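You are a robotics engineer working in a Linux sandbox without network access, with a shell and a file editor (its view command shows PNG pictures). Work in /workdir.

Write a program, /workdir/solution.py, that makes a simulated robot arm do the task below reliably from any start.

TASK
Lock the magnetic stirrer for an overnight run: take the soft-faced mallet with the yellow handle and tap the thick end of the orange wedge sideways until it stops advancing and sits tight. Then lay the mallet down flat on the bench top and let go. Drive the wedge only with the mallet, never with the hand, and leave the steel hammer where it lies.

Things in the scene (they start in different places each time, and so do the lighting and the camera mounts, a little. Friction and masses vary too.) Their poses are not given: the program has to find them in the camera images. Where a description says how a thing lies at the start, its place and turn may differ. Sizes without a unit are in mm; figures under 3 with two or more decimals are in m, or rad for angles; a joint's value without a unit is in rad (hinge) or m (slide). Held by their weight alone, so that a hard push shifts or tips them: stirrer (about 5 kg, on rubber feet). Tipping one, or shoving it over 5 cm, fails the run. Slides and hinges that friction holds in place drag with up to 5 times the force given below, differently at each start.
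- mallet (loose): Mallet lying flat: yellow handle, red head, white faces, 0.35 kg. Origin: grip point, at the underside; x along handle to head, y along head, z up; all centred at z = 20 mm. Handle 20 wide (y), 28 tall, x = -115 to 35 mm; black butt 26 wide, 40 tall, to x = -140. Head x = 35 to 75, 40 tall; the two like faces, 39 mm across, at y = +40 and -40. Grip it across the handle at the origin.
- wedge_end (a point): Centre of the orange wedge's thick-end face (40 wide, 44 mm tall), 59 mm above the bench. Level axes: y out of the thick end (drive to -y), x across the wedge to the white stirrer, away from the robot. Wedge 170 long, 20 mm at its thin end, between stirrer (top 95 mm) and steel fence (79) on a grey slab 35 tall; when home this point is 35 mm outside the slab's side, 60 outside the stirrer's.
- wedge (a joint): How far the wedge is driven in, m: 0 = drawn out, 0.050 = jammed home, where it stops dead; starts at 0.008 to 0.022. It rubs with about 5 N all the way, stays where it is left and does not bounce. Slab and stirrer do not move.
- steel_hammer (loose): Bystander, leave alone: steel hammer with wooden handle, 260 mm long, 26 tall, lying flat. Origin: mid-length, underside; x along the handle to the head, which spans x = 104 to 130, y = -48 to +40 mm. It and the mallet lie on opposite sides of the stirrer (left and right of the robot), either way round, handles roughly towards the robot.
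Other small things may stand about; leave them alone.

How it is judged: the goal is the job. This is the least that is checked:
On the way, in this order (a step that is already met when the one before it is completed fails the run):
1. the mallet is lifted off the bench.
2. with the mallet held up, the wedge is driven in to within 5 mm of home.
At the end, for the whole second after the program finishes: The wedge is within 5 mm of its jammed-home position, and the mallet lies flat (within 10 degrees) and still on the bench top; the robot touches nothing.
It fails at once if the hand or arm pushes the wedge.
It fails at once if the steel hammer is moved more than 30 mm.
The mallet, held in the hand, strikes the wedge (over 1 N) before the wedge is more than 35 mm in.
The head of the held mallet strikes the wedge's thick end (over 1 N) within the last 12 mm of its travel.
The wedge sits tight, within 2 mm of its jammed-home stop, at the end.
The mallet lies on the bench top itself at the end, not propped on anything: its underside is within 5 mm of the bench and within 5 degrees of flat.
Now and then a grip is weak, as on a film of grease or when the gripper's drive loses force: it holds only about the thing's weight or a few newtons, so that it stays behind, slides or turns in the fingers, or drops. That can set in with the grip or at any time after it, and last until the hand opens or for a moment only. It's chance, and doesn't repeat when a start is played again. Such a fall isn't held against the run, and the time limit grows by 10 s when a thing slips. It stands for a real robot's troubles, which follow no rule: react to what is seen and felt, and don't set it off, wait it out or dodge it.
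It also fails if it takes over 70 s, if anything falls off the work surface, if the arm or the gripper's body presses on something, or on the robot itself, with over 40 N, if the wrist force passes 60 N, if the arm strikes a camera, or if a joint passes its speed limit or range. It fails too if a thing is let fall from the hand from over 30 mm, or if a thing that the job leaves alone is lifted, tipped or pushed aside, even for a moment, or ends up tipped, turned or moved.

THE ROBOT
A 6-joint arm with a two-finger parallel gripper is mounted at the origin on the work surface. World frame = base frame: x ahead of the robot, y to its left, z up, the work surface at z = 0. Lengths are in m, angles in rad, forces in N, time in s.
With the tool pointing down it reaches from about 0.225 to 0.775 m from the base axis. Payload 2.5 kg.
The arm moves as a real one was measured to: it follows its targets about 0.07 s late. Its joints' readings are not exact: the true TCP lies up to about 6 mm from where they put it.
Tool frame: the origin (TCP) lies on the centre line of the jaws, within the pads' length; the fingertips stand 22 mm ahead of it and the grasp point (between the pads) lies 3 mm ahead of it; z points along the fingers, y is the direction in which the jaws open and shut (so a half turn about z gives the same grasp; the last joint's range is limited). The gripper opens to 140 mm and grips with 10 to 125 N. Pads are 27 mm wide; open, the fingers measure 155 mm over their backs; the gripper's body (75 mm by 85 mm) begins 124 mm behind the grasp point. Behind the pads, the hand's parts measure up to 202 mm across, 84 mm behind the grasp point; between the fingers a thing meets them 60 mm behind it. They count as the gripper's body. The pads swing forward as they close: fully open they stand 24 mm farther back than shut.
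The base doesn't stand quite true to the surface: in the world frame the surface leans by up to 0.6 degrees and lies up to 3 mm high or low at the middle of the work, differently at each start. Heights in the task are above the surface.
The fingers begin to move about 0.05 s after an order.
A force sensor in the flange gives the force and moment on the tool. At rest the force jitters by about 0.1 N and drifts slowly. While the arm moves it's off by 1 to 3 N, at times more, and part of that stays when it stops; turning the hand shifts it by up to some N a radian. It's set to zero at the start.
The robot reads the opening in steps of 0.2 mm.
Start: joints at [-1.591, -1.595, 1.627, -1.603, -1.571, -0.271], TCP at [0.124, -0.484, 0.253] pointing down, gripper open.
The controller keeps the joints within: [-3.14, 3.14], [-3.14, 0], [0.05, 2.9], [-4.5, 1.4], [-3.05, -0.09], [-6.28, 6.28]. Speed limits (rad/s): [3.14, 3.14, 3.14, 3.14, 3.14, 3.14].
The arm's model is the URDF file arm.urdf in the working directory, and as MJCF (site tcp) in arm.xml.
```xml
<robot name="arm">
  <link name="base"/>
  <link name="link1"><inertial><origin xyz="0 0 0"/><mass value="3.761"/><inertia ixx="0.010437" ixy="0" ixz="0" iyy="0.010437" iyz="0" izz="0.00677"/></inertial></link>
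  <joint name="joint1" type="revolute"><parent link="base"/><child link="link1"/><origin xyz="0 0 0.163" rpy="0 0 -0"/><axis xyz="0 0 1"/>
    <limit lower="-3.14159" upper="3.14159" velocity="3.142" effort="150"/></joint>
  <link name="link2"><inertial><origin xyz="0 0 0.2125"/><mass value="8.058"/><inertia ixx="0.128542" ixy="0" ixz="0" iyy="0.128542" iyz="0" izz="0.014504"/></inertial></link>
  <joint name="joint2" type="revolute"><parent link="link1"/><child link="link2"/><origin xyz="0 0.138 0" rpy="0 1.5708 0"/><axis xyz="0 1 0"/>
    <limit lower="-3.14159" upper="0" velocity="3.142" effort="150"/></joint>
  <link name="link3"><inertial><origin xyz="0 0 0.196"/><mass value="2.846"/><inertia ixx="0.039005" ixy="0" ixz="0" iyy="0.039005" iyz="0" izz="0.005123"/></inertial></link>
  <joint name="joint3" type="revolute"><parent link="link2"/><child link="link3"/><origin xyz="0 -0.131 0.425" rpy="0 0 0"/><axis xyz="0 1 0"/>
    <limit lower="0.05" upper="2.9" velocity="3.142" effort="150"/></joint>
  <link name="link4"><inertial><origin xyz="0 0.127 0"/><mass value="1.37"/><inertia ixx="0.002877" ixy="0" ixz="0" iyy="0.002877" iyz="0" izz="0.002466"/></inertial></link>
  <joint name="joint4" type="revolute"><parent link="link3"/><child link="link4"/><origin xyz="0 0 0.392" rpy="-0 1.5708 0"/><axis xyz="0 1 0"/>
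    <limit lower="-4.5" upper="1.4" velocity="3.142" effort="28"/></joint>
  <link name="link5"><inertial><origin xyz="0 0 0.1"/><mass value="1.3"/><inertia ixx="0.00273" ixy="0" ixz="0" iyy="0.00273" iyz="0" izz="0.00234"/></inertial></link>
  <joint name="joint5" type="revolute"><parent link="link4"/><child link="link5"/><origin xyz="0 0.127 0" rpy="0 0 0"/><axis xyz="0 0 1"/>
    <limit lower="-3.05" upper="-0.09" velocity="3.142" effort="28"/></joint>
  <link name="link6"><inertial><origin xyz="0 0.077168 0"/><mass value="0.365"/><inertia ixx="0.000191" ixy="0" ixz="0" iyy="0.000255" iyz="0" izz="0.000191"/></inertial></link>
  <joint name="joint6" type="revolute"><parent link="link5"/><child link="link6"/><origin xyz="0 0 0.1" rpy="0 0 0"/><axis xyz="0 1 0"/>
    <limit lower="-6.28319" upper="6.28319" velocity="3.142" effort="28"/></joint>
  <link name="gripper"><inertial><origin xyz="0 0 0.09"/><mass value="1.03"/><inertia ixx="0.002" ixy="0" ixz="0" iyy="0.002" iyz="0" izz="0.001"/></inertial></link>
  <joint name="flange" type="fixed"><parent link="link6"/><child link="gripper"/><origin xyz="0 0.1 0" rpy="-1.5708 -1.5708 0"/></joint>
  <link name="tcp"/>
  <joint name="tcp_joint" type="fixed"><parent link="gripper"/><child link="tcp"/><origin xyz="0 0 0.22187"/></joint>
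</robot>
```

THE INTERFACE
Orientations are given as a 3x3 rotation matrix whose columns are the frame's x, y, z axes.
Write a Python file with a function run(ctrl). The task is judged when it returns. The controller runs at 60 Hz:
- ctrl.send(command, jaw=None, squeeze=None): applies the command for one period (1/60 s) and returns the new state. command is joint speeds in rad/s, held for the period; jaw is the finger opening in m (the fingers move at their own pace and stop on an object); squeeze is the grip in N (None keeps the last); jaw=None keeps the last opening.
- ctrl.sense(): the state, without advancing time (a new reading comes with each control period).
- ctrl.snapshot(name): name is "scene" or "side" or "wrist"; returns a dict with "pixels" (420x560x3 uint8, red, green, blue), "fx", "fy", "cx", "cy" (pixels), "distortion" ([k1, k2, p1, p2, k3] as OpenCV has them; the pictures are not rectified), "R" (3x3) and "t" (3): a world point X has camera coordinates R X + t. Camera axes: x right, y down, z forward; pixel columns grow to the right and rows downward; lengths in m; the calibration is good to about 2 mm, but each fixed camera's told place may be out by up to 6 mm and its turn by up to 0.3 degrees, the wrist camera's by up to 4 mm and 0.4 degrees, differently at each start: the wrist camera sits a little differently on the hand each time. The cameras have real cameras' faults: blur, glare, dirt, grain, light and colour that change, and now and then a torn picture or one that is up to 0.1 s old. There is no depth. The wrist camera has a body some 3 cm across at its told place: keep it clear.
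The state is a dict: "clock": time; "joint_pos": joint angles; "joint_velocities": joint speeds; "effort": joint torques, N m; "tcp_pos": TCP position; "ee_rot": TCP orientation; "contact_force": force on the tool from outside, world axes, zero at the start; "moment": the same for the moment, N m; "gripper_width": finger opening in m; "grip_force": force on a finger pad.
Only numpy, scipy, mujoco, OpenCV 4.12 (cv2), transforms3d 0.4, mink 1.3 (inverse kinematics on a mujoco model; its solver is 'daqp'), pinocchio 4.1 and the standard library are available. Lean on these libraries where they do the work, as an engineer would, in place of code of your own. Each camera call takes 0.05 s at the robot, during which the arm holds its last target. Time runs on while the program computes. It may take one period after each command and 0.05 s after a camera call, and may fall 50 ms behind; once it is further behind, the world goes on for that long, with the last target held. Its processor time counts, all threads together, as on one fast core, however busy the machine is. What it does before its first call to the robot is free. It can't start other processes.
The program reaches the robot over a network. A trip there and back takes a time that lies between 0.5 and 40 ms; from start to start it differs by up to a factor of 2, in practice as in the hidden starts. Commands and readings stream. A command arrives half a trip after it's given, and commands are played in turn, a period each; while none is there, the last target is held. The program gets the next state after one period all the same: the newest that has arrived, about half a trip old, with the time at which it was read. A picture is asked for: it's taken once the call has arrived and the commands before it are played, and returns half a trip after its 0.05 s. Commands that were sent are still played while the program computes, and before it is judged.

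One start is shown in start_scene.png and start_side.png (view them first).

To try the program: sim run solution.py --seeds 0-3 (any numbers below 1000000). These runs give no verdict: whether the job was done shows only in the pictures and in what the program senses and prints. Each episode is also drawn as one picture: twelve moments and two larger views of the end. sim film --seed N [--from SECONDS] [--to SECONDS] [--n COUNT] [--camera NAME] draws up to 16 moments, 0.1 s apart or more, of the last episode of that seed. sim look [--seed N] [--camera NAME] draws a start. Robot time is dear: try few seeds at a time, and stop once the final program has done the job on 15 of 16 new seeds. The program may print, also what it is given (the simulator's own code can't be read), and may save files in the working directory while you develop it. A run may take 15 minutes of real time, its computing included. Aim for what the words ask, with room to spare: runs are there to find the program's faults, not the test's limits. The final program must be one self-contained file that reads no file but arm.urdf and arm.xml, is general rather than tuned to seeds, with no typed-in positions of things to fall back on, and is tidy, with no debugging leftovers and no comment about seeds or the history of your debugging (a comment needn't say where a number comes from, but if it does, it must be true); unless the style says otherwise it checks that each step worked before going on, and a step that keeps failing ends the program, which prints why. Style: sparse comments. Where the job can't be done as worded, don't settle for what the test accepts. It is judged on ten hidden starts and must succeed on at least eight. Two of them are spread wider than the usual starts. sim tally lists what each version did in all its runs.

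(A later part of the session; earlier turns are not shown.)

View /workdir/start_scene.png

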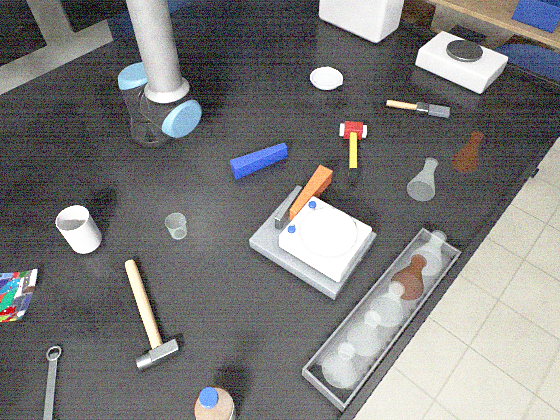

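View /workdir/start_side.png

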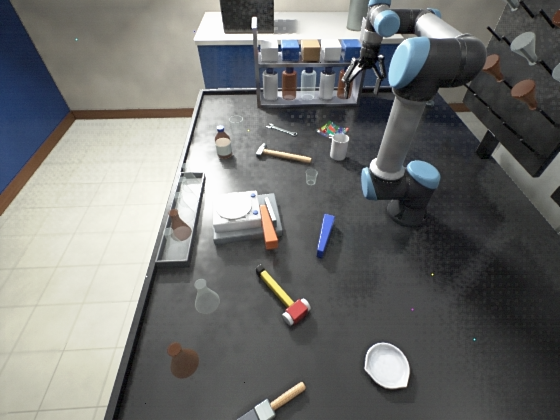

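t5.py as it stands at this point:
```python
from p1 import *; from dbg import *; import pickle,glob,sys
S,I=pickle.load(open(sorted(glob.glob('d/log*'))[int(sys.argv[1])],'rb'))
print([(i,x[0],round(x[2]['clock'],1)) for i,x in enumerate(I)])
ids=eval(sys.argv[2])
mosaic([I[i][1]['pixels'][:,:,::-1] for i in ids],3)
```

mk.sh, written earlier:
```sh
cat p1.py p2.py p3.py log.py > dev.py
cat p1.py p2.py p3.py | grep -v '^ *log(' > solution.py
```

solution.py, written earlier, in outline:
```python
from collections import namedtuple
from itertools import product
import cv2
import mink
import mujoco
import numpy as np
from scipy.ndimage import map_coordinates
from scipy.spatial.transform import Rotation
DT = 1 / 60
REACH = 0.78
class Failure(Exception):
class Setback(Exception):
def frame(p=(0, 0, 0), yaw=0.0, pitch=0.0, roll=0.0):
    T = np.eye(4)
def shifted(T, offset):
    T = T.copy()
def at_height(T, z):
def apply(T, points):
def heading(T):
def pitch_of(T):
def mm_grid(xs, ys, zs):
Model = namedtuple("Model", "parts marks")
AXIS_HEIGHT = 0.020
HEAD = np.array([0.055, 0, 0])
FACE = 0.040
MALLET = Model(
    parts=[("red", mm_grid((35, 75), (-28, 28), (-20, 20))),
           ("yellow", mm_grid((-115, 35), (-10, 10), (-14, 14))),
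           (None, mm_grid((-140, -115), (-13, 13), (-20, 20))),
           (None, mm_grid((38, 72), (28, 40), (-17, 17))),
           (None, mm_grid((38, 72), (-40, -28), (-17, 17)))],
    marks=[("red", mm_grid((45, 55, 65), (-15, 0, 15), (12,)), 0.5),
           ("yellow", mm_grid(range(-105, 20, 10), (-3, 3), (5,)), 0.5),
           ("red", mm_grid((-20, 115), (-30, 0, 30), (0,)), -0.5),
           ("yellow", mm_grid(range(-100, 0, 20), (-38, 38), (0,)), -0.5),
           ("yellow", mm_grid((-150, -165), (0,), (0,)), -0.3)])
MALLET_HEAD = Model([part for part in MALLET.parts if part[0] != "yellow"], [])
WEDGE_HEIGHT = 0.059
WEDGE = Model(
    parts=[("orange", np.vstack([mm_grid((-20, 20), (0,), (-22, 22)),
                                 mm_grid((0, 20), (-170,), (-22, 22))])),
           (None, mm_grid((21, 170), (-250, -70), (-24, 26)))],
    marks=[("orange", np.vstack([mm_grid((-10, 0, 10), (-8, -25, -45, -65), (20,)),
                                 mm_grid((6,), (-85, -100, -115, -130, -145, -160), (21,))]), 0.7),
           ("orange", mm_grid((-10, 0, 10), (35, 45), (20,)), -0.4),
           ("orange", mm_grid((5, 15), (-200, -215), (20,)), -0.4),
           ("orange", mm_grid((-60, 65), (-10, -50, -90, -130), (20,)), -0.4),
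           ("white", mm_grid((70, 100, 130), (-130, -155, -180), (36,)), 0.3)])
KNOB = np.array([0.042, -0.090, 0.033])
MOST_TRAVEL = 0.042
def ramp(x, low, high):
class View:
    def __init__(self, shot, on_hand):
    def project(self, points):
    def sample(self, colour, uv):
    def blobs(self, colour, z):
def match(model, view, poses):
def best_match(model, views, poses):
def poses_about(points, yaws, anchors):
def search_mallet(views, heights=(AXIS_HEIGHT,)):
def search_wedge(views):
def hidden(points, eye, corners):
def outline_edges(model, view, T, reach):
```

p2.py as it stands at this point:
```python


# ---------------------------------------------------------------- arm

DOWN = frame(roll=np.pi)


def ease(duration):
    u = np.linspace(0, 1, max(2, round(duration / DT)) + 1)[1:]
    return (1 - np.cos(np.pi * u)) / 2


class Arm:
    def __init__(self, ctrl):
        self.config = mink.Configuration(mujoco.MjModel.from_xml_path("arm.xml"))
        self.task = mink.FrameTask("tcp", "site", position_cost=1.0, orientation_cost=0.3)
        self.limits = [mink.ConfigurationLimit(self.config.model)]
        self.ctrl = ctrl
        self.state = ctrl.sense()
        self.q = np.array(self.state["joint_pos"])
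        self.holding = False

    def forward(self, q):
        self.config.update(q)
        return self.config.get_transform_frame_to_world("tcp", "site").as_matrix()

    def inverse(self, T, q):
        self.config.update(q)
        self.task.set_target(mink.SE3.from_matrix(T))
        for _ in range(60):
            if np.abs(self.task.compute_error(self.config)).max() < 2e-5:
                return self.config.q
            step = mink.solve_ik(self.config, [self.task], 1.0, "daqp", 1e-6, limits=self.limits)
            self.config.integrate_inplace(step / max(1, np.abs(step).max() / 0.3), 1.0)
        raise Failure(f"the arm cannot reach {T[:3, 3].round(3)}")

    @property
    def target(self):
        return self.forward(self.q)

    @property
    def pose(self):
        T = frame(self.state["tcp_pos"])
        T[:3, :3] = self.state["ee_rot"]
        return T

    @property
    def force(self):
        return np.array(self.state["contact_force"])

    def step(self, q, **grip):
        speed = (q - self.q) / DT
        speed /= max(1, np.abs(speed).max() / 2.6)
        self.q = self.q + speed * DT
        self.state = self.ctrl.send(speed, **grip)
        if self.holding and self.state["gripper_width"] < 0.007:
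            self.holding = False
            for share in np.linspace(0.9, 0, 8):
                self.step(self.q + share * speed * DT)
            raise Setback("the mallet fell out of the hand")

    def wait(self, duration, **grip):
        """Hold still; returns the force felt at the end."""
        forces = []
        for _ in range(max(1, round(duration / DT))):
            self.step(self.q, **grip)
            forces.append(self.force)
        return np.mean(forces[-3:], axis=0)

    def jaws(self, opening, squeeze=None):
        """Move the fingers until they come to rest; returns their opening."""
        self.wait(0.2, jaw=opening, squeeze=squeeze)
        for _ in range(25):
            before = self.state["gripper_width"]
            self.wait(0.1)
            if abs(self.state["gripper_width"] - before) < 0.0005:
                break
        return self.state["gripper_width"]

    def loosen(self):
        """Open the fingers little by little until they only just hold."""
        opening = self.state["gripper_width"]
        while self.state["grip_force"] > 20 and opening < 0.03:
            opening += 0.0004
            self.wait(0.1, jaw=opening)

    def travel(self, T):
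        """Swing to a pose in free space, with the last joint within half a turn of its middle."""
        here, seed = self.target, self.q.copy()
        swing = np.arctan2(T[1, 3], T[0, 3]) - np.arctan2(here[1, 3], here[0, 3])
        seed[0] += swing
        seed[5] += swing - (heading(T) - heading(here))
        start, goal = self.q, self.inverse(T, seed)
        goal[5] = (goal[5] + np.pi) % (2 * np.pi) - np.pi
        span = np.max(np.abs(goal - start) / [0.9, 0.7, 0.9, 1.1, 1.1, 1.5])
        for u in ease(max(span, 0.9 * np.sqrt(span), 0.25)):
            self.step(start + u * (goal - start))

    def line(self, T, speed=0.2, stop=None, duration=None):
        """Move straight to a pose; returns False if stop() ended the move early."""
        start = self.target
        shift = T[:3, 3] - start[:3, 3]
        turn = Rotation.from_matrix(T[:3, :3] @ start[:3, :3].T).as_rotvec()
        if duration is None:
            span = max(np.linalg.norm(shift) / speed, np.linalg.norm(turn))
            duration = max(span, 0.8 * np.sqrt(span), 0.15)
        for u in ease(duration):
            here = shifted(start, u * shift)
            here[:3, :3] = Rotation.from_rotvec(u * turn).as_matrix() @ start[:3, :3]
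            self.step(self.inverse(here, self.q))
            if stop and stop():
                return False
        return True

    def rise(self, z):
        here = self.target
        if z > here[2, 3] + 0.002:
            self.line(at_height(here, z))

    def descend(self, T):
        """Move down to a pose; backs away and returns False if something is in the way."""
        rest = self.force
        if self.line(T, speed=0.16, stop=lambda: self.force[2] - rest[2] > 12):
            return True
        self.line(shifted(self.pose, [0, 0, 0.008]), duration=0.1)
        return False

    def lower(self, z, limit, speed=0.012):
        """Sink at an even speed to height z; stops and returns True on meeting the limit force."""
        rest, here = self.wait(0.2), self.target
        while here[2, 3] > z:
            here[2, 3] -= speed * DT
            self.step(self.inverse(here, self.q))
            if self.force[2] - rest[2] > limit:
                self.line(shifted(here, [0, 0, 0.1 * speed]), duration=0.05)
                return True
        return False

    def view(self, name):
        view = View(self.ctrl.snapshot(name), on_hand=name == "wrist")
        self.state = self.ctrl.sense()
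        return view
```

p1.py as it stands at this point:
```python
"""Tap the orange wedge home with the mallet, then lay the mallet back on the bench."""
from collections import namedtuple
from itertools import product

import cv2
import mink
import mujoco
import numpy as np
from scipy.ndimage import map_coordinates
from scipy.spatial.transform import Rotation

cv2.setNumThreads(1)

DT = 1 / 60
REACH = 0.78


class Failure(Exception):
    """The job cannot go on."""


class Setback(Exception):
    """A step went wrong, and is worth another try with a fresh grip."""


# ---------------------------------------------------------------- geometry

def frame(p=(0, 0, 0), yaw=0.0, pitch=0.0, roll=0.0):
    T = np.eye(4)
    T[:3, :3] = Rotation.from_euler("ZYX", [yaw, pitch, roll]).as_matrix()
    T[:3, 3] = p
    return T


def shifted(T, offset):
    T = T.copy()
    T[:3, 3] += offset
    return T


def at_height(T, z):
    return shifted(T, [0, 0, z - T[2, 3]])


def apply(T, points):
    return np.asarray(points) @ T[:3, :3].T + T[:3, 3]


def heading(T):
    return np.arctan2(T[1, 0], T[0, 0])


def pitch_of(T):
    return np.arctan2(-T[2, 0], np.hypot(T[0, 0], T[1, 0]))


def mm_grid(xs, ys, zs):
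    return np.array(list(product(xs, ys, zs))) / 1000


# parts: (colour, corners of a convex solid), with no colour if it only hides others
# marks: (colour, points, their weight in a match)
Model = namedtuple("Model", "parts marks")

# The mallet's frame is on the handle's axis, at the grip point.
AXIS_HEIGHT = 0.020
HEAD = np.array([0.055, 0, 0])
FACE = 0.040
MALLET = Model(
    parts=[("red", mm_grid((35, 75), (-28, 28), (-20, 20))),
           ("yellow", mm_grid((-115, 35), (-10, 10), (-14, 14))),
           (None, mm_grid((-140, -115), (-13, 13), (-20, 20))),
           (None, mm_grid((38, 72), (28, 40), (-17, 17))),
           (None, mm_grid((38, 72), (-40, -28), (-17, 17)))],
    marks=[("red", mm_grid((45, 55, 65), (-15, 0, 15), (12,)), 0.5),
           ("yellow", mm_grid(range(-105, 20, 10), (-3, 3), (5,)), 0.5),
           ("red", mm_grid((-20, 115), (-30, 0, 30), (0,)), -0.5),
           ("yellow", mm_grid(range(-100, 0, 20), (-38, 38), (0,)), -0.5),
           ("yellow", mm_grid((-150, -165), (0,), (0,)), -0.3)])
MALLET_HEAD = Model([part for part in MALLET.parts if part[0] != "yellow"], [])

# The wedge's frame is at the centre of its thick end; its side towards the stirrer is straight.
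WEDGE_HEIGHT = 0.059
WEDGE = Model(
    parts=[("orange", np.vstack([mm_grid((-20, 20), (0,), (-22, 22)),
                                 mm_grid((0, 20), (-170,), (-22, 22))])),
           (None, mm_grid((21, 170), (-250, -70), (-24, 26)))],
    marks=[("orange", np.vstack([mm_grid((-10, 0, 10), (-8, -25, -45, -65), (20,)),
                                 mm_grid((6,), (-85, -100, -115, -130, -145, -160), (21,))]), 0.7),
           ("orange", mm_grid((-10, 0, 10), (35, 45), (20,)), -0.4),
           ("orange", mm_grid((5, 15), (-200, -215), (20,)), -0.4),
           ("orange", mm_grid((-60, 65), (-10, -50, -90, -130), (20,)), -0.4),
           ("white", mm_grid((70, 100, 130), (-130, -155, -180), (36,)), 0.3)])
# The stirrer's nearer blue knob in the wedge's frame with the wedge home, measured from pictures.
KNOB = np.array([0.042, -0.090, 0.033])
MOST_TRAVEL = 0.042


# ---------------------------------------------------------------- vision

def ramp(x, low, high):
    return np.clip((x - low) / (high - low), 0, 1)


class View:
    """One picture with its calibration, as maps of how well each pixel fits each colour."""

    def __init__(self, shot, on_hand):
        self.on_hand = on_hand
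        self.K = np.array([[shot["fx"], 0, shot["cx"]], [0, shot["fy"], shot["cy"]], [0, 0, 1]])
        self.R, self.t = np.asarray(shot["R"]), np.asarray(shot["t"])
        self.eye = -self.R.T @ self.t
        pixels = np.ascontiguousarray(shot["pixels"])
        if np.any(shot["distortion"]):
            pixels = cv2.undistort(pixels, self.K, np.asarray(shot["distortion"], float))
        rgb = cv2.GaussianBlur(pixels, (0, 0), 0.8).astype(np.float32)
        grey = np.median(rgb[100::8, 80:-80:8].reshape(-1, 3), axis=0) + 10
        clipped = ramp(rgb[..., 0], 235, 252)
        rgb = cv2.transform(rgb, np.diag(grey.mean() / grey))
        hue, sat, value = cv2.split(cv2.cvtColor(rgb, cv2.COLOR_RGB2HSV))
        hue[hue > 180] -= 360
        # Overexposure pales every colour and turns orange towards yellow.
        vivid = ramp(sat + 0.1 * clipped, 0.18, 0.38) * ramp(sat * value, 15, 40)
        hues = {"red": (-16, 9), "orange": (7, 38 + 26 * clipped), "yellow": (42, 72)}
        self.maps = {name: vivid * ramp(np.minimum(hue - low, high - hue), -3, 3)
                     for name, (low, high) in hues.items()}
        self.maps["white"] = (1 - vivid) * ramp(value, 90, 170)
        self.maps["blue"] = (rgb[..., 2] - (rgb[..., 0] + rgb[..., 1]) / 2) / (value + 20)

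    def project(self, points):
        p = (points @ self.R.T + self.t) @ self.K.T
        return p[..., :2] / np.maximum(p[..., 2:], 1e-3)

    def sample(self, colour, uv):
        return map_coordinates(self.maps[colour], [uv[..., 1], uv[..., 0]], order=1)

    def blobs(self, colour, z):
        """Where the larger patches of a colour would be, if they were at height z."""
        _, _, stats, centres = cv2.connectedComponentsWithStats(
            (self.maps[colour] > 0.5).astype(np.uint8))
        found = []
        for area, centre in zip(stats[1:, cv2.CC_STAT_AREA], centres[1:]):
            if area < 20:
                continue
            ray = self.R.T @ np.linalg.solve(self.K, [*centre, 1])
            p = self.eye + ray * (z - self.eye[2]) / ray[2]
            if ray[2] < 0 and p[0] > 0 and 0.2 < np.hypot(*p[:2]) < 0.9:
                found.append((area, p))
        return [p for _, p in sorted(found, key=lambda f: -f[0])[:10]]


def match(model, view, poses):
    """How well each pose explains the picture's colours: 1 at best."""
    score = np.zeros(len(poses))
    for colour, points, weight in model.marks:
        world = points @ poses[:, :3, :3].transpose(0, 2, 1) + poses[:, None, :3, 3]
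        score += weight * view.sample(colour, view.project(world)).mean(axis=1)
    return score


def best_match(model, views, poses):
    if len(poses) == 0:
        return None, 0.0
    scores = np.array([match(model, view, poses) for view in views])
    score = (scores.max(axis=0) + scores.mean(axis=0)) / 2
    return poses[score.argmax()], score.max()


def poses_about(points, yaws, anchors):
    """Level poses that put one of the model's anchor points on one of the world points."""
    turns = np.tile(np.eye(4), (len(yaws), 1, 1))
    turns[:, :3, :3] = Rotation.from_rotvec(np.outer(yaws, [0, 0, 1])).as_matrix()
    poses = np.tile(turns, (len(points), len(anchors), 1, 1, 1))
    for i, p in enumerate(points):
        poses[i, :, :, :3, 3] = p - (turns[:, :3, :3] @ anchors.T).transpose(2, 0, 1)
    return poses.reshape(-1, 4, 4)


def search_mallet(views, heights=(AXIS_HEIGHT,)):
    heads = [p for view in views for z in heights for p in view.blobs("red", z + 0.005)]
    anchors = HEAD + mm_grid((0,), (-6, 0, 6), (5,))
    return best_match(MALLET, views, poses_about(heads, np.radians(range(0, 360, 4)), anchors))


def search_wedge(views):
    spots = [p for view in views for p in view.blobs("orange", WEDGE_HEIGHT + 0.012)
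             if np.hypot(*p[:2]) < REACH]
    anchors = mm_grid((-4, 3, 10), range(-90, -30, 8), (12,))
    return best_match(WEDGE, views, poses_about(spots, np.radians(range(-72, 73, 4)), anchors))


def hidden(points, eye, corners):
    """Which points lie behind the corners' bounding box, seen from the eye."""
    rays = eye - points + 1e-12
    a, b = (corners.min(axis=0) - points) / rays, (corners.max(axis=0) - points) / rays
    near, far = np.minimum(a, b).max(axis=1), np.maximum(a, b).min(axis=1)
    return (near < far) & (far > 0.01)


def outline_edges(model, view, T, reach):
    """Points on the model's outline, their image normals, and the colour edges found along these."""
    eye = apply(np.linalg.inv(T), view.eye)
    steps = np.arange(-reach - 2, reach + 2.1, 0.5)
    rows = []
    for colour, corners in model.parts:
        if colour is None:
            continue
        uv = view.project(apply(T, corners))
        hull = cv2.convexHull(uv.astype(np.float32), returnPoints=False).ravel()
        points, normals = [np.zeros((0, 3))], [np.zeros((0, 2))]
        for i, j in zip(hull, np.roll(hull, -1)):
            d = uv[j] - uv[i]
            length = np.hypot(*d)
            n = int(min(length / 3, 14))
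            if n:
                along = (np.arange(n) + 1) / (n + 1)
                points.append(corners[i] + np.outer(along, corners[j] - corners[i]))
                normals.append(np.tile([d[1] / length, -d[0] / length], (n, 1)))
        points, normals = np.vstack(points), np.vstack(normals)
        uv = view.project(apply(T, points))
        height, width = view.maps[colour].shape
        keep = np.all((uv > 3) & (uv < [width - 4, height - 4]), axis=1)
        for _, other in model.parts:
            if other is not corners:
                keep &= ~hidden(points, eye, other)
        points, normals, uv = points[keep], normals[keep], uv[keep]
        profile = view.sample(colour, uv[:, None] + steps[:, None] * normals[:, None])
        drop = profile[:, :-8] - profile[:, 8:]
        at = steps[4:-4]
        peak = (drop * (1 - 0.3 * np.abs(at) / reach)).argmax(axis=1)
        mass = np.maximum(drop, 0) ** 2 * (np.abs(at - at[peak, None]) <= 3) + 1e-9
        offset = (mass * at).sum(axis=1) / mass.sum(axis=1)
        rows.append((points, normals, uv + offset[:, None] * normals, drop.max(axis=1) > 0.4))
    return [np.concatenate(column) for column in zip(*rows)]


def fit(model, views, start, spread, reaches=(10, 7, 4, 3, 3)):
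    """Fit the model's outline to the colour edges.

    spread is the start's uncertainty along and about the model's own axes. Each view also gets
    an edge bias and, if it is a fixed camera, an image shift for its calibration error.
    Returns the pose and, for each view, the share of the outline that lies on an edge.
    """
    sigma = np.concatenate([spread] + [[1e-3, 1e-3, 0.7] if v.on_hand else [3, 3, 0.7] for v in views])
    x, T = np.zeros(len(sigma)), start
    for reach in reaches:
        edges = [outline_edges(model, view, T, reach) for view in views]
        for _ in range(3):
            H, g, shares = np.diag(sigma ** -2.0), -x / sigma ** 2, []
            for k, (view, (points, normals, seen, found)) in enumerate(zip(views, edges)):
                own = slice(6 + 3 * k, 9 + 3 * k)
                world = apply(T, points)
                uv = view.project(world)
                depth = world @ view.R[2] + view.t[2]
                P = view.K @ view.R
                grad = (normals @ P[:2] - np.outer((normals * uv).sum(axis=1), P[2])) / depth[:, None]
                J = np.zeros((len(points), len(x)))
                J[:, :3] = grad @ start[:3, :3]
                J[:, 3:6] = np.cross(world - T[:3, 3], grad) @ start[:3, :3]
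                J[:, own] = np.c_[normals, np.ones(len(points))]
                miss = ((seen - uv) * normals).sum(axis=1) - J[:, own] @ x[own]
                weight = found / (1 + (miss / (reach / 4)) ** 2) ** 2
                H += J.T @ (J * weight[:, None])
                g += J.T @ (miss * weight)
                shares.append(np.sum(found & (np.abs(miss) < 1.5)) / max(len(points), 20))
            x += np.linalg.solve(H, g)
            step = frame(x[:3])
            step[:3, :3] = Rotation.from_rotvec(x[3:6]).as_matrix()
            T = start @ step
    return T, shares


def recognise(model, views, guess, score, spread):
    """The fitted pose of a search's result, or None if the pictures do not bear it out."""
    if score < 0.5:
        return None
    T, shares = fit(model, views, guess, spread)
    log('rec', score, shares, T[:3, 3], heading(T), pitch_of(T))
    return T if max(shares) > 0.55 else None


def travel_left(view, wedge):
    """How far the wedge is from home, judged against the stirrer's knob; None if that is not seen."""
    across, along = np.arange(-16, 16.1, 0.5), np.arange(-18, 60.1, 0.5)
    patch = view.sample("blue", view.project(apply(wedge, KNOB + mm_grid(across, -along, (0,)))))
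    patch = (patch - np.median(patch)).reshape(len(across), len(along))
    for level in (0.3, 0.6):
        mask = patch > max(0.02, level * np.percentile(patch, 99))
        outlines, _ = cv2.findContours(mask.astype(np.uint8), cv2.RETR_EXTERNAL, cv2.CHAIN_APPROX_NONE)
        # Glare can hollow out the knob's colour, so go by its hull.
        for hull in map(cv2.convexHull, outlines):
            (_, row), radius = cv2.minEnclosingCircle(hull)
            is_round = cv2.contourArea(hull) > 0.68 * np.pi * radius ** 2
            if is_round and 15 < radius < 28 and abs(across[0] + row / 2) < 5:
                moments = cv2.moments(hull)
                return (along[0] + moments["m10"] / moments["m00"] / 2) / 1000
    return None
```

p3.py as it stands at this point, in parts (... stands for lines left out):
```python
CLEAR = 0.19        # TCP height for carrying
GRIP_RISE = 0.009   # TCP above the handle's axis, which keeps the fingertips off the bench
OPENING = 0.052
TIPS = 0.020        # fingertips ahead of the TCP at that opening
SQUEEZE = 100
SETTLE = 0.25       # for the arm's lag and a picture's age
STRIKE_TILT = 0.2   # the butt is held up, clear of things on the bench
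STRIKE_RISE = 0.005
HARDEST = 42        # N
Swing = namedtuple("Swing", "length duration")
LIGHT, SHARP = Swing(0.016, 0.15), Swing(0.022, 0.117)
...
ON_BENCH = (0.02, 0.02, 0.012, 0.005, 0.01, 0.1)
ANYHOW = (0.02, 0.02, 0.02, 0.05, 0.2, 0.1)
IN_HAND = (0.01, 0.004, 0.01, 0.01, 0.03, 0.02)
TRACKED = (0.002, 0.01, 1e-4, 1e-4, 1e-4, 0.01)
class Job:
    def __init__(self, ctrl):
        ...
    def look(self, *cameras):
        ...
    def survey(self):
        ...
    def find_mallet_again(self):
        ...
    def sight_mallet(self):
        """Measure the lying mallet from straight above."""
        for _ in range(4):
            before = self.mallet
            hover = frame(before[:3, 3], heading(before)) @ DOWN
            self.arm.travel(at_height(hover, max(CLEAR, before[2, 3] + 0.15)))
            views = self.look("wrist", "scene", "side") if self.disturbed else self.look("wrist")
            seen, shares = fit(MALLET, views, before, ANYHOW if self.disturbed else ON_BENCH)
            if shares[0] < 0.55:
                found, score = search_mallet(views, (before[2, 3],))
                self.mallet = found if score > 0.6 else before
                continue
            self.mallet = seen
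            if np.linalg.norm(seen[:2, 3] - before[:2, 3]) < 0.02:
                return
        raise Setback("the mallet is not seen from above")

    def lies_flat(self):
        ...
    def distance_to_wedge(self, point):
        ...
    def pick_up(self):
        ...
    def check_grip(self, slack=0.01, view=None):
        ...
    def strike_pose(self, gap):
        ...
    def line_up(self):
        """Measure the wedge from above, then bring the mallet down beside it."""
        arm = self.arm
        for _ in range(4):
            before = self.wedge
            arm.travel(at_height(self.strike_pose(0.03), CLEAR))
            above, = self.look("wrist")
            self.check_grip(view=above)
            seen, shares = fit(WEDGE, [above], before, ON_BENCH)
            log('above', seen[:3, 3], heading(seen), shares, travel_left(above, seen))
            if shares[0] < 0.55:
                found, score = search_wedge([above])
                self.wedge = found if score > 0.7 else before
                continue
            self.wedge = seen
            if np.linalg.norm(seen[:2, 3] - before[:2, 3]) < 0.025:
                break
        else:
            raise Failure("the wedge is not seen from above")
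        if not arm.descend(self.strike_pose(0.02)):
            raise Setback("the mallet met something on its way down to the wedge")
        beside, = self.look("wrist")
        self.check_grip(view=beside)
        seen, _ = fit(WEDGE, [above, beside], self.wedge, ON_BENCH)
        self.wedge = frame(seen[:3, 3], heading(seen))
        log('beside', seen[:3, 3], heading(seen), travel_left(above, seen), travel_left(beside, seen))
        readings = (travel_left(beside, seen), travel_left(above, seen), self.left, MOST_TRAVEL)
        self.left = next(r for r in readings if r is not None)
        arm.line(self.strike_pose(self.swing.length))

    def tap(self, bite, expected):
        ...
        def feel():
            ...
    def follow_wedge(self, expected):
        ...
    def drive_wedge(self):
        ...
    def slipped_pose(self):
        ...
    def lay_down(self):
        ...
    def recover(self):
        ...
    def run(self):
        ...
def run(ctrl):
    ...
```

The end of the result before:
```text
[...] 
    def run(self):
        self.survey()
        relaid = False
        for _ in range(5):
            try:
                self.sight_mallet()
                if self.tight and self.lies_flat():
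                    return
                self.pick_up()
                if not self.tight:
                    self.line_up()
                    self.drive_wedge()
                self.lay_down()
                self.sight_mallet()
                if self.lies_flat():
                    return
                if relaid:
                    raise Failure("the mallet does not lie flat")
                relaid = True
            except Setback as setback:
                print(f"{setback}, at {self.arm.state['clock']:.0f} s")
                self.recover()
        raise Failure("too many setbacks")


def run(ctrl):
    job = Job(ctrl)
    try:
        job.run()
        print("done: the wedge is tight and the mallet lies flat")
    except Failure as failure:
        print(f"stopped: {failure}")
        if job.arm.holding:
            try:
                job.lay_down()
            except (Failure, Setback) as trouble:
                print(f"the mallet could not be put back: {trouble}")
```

```bash
cd /workdir; python - <<'E'
import pickle,glob,numpy as np
np.set_printoptions(precision=4,suppress=True,linewidth=200)
S,I=pickle.load(open(sorted(glob.glob('d/log*'))[-1],'rb'))
for c,k,s in S[::3]:
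    if 12.9<s['clock']<15.2: print(round(s['clock'],2),k,s['tcp_pos'][2].round(4),s['contact_force'].round(1),s['moment'].round(2),round(s['grip_force']),s['gripper_width'])
E
```

```text
12.93 {} 0.0247 [-1.6 -2.4 -0.1] [-0.05  0.05 -0.02] 0 0.052072
12.98 {} 0.0241 [-1.6 -2.6 -0. ] [-0.07  0.04 -0.01] 0 0.052072
13.03 {} 0.0236 [-1.3 -2.7 -0.5] [-0.08  0.04 -0.03] 0 0.052072
13.08 {} 0.0229 [-1.4 -2.5 -0.5] [-0.07  0.04 -0.02] 0 0.052072
13.13 {} 0.0224 [-1.  -2.7 -0.2] [-0.08  0.03 -0.01] 0 0.052072
13.18 {} 0.0218 [-1.1 -2.4  0.1] [-0.07  0.05 -0.  ] 0 0.052072
13.23 {} 0.0212 [-1.1 -2.6  0.1] [-0.07  0.02 -0.02] 0 0.052072
13.28 {} 0.0205 [-1.1 -2.9  0.3] [-0.07  0.03 -0.01] 0 0.052072
13.33 {} 0.02 [-1.3 -2.3  0.5] [-0.07  0.03 -0.02] 0 0.052072
13.38 {} 0.0193 [-0.9 -2.1  0.1] [-0.05  0.01 -0.  ] 0 0.052072
13.43 {} 0.0189 [-9.1 -6.5 22.4] [-1.92  2.35 -0.16] 11 0.052072
13.48 {} 0.0189 [-9.6 -6.9 20.8] [-1.92  2.56 -0.17] 10 0.052072
13.53 {} 0.0192 [-1.4 -1.8  0.2] [-0.06  0.03 -0.01] 0 0.052072
13.58 {} 0.0193 [-1.6 -1.7  0.6] [-0.06  0.04 -0.01] 0 0.052072
13.63 {} 0.0193 [-1.5 -1.9 -0.3] [-0.04  0.02 -0.02] 0 0.052072
13.68 {} 0.0206 [-0.8 -2.2 -1.5] [-0.08  0.02 -0.01] 0 0.052072
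13.73 {} 0.0238 [-1.4 -2.6 -1.6] [-0.07  0.04 -0.02] 0 0.052072
13.78 {'jaw': 0, 'squeeze': 100} 0.0269 [-1.4 -2.9  0.7] [-0.07  0.02 -0.01] 0 0.052072
13.83 {'jaw': 0, 'squeeze': 100} 0.0281 [-1.7 -1.9 -0.4] [-0.05  0.05 -0.  ] 0 0.046
13.88 {'jaw': 0, 'squeeze': 100} 0.0283 [-1.7 -2.2 -0.9] [-0.07  0.05 -0.01] 0 0.033856
13.93 {'jaw': 0, 'squeeze': 100} 0.0283 [-1.6 -2.3 -0.7] [-0.05  0.05 -0.01] 0 0.021344
13.98 {} 0.0287 [-4.3 -2.3  9.6] [-0.29  1.1   0.01] 98 0.016008
14.03 {} 0.0287 [-4.  -2.7 10.5] [-0.34  1.    0.01] 98 0.016008
14.08 {} 0.0287 [-4.2 -2.9 10. ] [-0.34  0.99  0.02] 98 0.016008
14.13 {} 0.0287 [-4.4 -2.7 10. ] [-0.34  1.    0.  ] 98 0.016008
14.25 {} 0.0287 [-3.4 -2.5  8.3] [-0.16  0.73  0.02] 98 0.016008
14.3 {} 0.0292 [-1.4 -2.5 -6.2] [-0.15  0.09 -0.02] 98 0.016008
14.35 {} 0.0318 [-1.2 -2.4 -7. ] [-0.16  0.13 -0.  ] 98 0.016008
14.4 {} 0.0373 [-1.5 -2.9 -5.3] [-0.15  0.1  -0.  ] 98 0.016008
14.45 {} 0.0438 [-1.8 -2.9 -4.2] [-0.11  0.08 -0.02] 98 0.016008
14.5 {} 0.0493 [-1.7 -3.1 -2. ] [-0.1   0.07 -0.02] 98 0.016008
14.55 {} 0.0523 [-0.3 -2.7 -2.7] [-0.09  0.02 -0.01] 98 0.016008
14.6 {} 0.0531 [-1.4 -2.6 -4.4] [-0.12  0.07  0.01] 98 0.016008
14.65 {} 0.0531 [-1.2 -2.6 -5.1] [-0.13  0.08 -0.02] 98 0.016008
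14.7 {} 0.053 [-1.1 -2.5 -4.9] [-0.12  0.08 -0.01] 98 0.016008
14.82 {} 0.0529 [-1.4 -2.2 -5. ] [-0.11  0.09 -0.01] 98 0.016008
14.87 {} 0.053 [-1.5 -2.1 -5.9] [-0.11  0.07 -0.01] 98 0.016008
14.92 {} 0.0543 [-1.3 -2.1 -6.6] [-0.12  0.09 -0.01] 98 0.016008
14.97 {} 0.0585 [-0.5 -1.9 -7.7] [-0.13  0.1  -0.02] 98 0.016008
15.02 {} 0.066 [-1.2 -2.7 -5.2] [-0.06  0.01 -0.02] 98 0.015824
15.07 {} 0.0765 [-0.9 -1.6 -4.3] [-0.01 -0.01 -0.01] 98 0.014904
15.12 {} 0.0894 [-5.3 -3.9 26.7] [ 0.02  0.55 -0.01] 44 0.009752
15.17 {} 0.1041 [-1.1 -2.3 -0.8] [-0.05  0.06 -0.01] 0 0.000368
```

```bash
cd /workdir; grep -n 'log(' solution.py; sim run solution.py --seeds 2000-2007
```

```text
seed 2000: ran (24.13 s, 0.2 s of it while the program computed)
  peaks (forces smoothed over 0.04 s; joint_speed as a share of its limit): {'wrist_N': 13.94, 'joint_speed': 0.75}
  printed:
    wedge tight after 8 taps: seen -2.0 mm from home, stirrer shifted 0 mm
    done: the wedge is tight and the mallet lies flat
seed 2001: ran (24.41 s, 0.22 s of it while the program computed)
  peaks (forces smoothed over 0.04 s; joint_speed as a share of its limit): {'wrist_N': 13.87, 'joint_speed': 0.74}
  printed:
    wedge tight after 10 taps: seen -1.0 mm from home, stirrer shifted 5 mm
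    done: the wedge is tight and the mallet lies flat
seed 2002: ran (33.26 s, 0.26 s of it while the program computed)
  peaks (forces smoothed over 0.04 s; joint_speed as a share of its limit): {'wrist_N': 16.08, 'joint_speed': 0.47}
  printed:
    the mallet has slipped in the fingers, at 7 s
    wedge tight after 9 taps: seen -1.5 mm from home, stirrer shifted 4 mm
    done: the wedge is tight and the mallet lies flat
seed 2003: ran (23.08 s, 0.12 s of it while the program computed)
  peaks (forces smoothed over 0.04 s; joint_speed as a share of its limit): {'wrist_N': 13.63, 'joint_speed': 0.71}
  printed:
    wedge tight after 9 taps: seen -1.3 mm from home, stirrer shifted 2 mm
    done: the wedge is tight and the mallet lies flat
seed 2004: ran (19.59 s, 0.47 s of it while the program computed)
  peaks (forces smoothed over 0.04 s; joint_speed as a share of its limit): {'wrist_N': 12.25, 'joint_speed': 0.74}
  printed:
    the mallet is not seen from above, at 6 s
    stopped: the arm cannot reach [0.508 0.254 0.19 ]
seed 2005: ran (25.99 s, 0.15 s of it while the program computed)
  peaks (forces smoothed over 0.04 s; joint_speed as a share of its limit): {'wrist_N': 15.67, 'joint_speed': 0.45}
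  printed:
    wedge tight after 11 taps: seen -0.3 mm from home, stirrer shifted 2 mm
    done: the wedge is tight and the mallet lies flat
seed 2006: ran (14.32 s, 0.32 s of it while the program computed)
  peaks (forces smoothed over 0.04 s; joint_speed as a share of its limit): {'wrist_N': 10.42, 'joint_speed': 0.74}
  printed:
    stopped: the arm cannot reach [0.408 0.271 0.19 ]
seed 2007: ran (24.19 s, 0.08 s of it while the program computed)
  peaks (forces smoothed over 0.04 s; joint_speed as a share of its limit): {'wrist_N': 13.72, 'joint_speed': 0.45}
  printed:
    wedge tight after 10 taps: seen -0.5 mm from home, stirrer shifted 7 mm
    done: the wedge is tight and the mallet lies flat
seed 2000 drawn, picture: /workdir/pics/film_21_2000.png
seed 2001 drawn, picture: /workdir/pics/film_21_2001.png
seed 2002 drawn, picture: /workdir/pics/film_21_2002.png
seed 2003 drawn, picture: /workdir/pics/film_21_2003.png
seed 2004 drawn, picture: /workdir/pics/film_21_2004.png
seed 2005 drawn, picture: /workdir/pics/film_21_2005.png
seed 2006 drawn, picture: /workdir/pics/film_21_2006.png
seed 2007 drawn, picture: /workdir/pics/film_21_2007.png
8 run
```

```bash
cd /workdir; python - <<'E'
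s=open('p2.py').read()
s=s.replace('''with the last joint within half a turn of its middle."""''','''turning the hand the short way unless that winds it up."""''')
s=s.replace('''        seed[5] += swing - (heading(T) - heading(here))
''','''        seed[5] += wrap(swing - (heading(T) - heading(here)))
        if abs(seed[5]) > 4.2:
            seed[5] = wrap(seed[5])
''').replace('''        goal[5] = (goal[5] + np.pi) % (2 * np.pi) - np.pi
''','')
open('p2.py','w').write(s)
s=open('p1.py').read()
s=s.replace('''def pitch_of''','''def wrap(angle):
    return (angle + np.pi) % (2 * np.pi) - np.pi


def pitch_of''')
open('p1.py','w').write(s)
s=open('p3.py').read()
s=s.replace('''            if shares[0] < 0.55:
                found, score = search_mallet''','''            log('sight', seen[:3, 3], heading(seen), pitch_of(seen), shares)
            if shares[0] < 0.55:
                found, score = search_mallet''')
open('p3.py','w').write(s)
E
sh mk.sh; cat > t8.py <<'E'
from solution import *
class C:
    def sense(s): return dict(joint_pos=[-1.591,-1.595,1.627,-1.603,-1.571,-.271],gripper_width=.1)
    def send(s,v,**k): s.mx=max(s.mx,abs(v).max()); return s.sense()
    mx=0
rng=np.random.default_rng(0); c=C(); a=Arm(c); lo=1;q6=0
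for i in range(300):
    r=rng.uniform(.28,.77); b=rng.uniform(-1.2,1.2); tilt=i%2*.2
    T=frame((r*np.cos(b),r*np.sin(b),.19),rng.uniform(-.7,.7) if tilt else rng.uniform(-np.pi,np.pi),tilt)@DOWN
    q0=a.q.copy()
    try: a.travel(T)
    except Failure as e: print(e,r,tilt); continue
    assert np.allclose(a.target,T,atol=1e-3); q6=max(q6,abs(a.q[5])); lo=min(lo,a.forward((q0+a.q)/2)[2,3])
    try: a.inverse(at_height(T,.02),a.q); a.inverse(at_height(T,.26),a.q)
    except Failure as e: print('z',e,r,tilt)
print(c.mx,lo,q6)
E
python t8.py; sim run dev.py --seeds 2004 | grep -v -e '  wedge \[' -e '^    grip'; python t5.py -1 '(2,3,4,0,1,5)'
```

View /workdir/m.png

View /workdir/pics/film_21_2002.png

```text
z the arm cannot reach [0.686 0.328 0.26 ] 0.7606093160003528 0.2
z the arm cannot reach [ 0.694 -0.328  0.26 ] 0.7675095005988497 0.2
z the arm cannot reach [0.757 0.007 0.26 ] 0.757252358377654 0.2
z the arm cannot reach [0.437 0.617 0.26 ] 0.7560993145997812 0.2
2.374616682257691 0.18834326097139853 4.020882858072248
seed 2004: ran (31.29 s, 0.51 s of it while the program computed)
  peaks (forces smoothed over 0.04 s; joint_speed as a share of its limit): {'wrist_N': 19.0, 'joint_speed': 0.75}
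  printed:
    rec 0.9717 [1.0, 0.9259, 0.9062] [0.5566, 0.1846, 0.0537] -0.0366 0.0003
    rec 0.8995 [0.5079, 0.9815, 0.8889] [0.353, -0.4348, 0.0113] 2.6863 -0.0051
    sight [0.3472, -0.434, 0.0105] 2.7077 -0.0035 [0.5479]
    sight [0.3473, -0.4341, 0.0102] 2.7073 -0.0031 [0.5479]
    sight [0.3472, -0.4339, 0.0109] 2.709 -0.0033 [0.5479]
    sight [0.3473, -0.4341, 0.0104] 2.7072 -0.0031 [0.5479]
    the mallet is not seen from above, at 6 s
    rec 0.8774 [0.5152, 0.9074, 0.8889] [0.3475, -0.4353, 0.0148] 2.6945 0.0533
    sight [0.347, -0.4352, 0.0126] 2.6958 0.031 [0.5479, 0.9815, 0.8889]
    sight [0.3468, -0.435, 0.0123] 2.6923 0.021 [0.5556, 0.9815, 0.8889]
    bench 0.0058
    above [0.5564, 0.1757, 0.0453] -0.0489 [0.8108] 0.0307
    beside [0.5548, 0.1762, 0.0484] -0.0367 0.0298 0.031
    1 bite 0.007 F 14.6884 moved 0.0092 left 0.0213 shoved 0.0 16.775
    2 bite 0.005 F 13.0045 moved 0.0071 left 0.0142 shoved -0.0005 17.4167
    3 bite 0.0042 F 13.007 moved 0.0064 left 0.0076 shoved -0.0005 18.0667
    4 bite 0.0035 F 13.1121 moved 0.0058 left 0.0018 shoved -0.0006 18.7167
    5 bite -0.0002 F 11.8623 moved 0.0023 left -0.0005 shoved -0.0007 19.3667
    6 bite -0.0002 F 11.0263 moved 0.0026 left -0.0031 shoved -0.0007 20.0083
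    7 bite -0.0002 F 20.629 moved 0.0008 left -0.0039 shoved -0.0007 20.6583
    8 bite -0.0002 F 25.3239 moved -0.0001 left -0.0037 shoved -0.0007 21.3083
    9 bite -0.0002 F 23.9443 moved 0.0003 left -0.0038 shoved -0.0006 21.9583
    wedge tight after 9 taps: seen -3.8 mm from home, stirrer shifted 0 mm
    touch True 0.0285 0.0278
    sight [0.3457, -0.4381, 0.0129] 2.6898 0.0246 [0.5417, 0.9815, 0.8889]
    sight [0.3464, -0.4377, 0.0139] 2.6946 0.0431 [0.5634, 0.963, 0.8889]
    final [-0.0004, -0.0027, -0.0043] [-0.043, 0.0135, 0.999]
    done: the wedge is tight and the mallet lies flat
seed 2004 drawn, picture: /workdir/pics/film_22_2004.png
1 run
[(0, 'scene', 0.1), (1, 'side', 0.1), (2, 'wrist', 1.9), (3, 'wrist', 4.2), (4, 'wrist', 4.8), (5, 'wrist', 5.4), (6, 'wrist', 5.9), (7, 'wrist', 7.0), (8, 'scene', 7.1), (9, 'side', 7.1), (10, 'wrist', 8.0), (11, 'scene', 8.0), (12, 'side', 8.1), (13, 'wrist', 8.7), (14, 'scene', 8.7), (15, 'side', 8.8), (16, 'wrist', 11.9), (17, 'wrist', 12.5), (18, 'wrist', 14.9), (19, 'wrist', 16.0), (20, 'wrist', 16.8), (21, 'wrist', 17.4), (22, 'wrist', 18.1), (23, 'wrist', 18.7), (24, 'wrist', 19.4), (25, 'wrist', 20.0), (26, 'wrist', 20.7), (27, 'wrist', 21.3), (28, 'wrist', 22.0), (29, 'wrist', 24.4), (30, 'wrist', 29.1), (31, 'scene', 29.1), (32, 'side', 29.2), (33, 'wrist', 29.8), (34, 'scene', 29.9), (35, 'side', 29.9)]
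```

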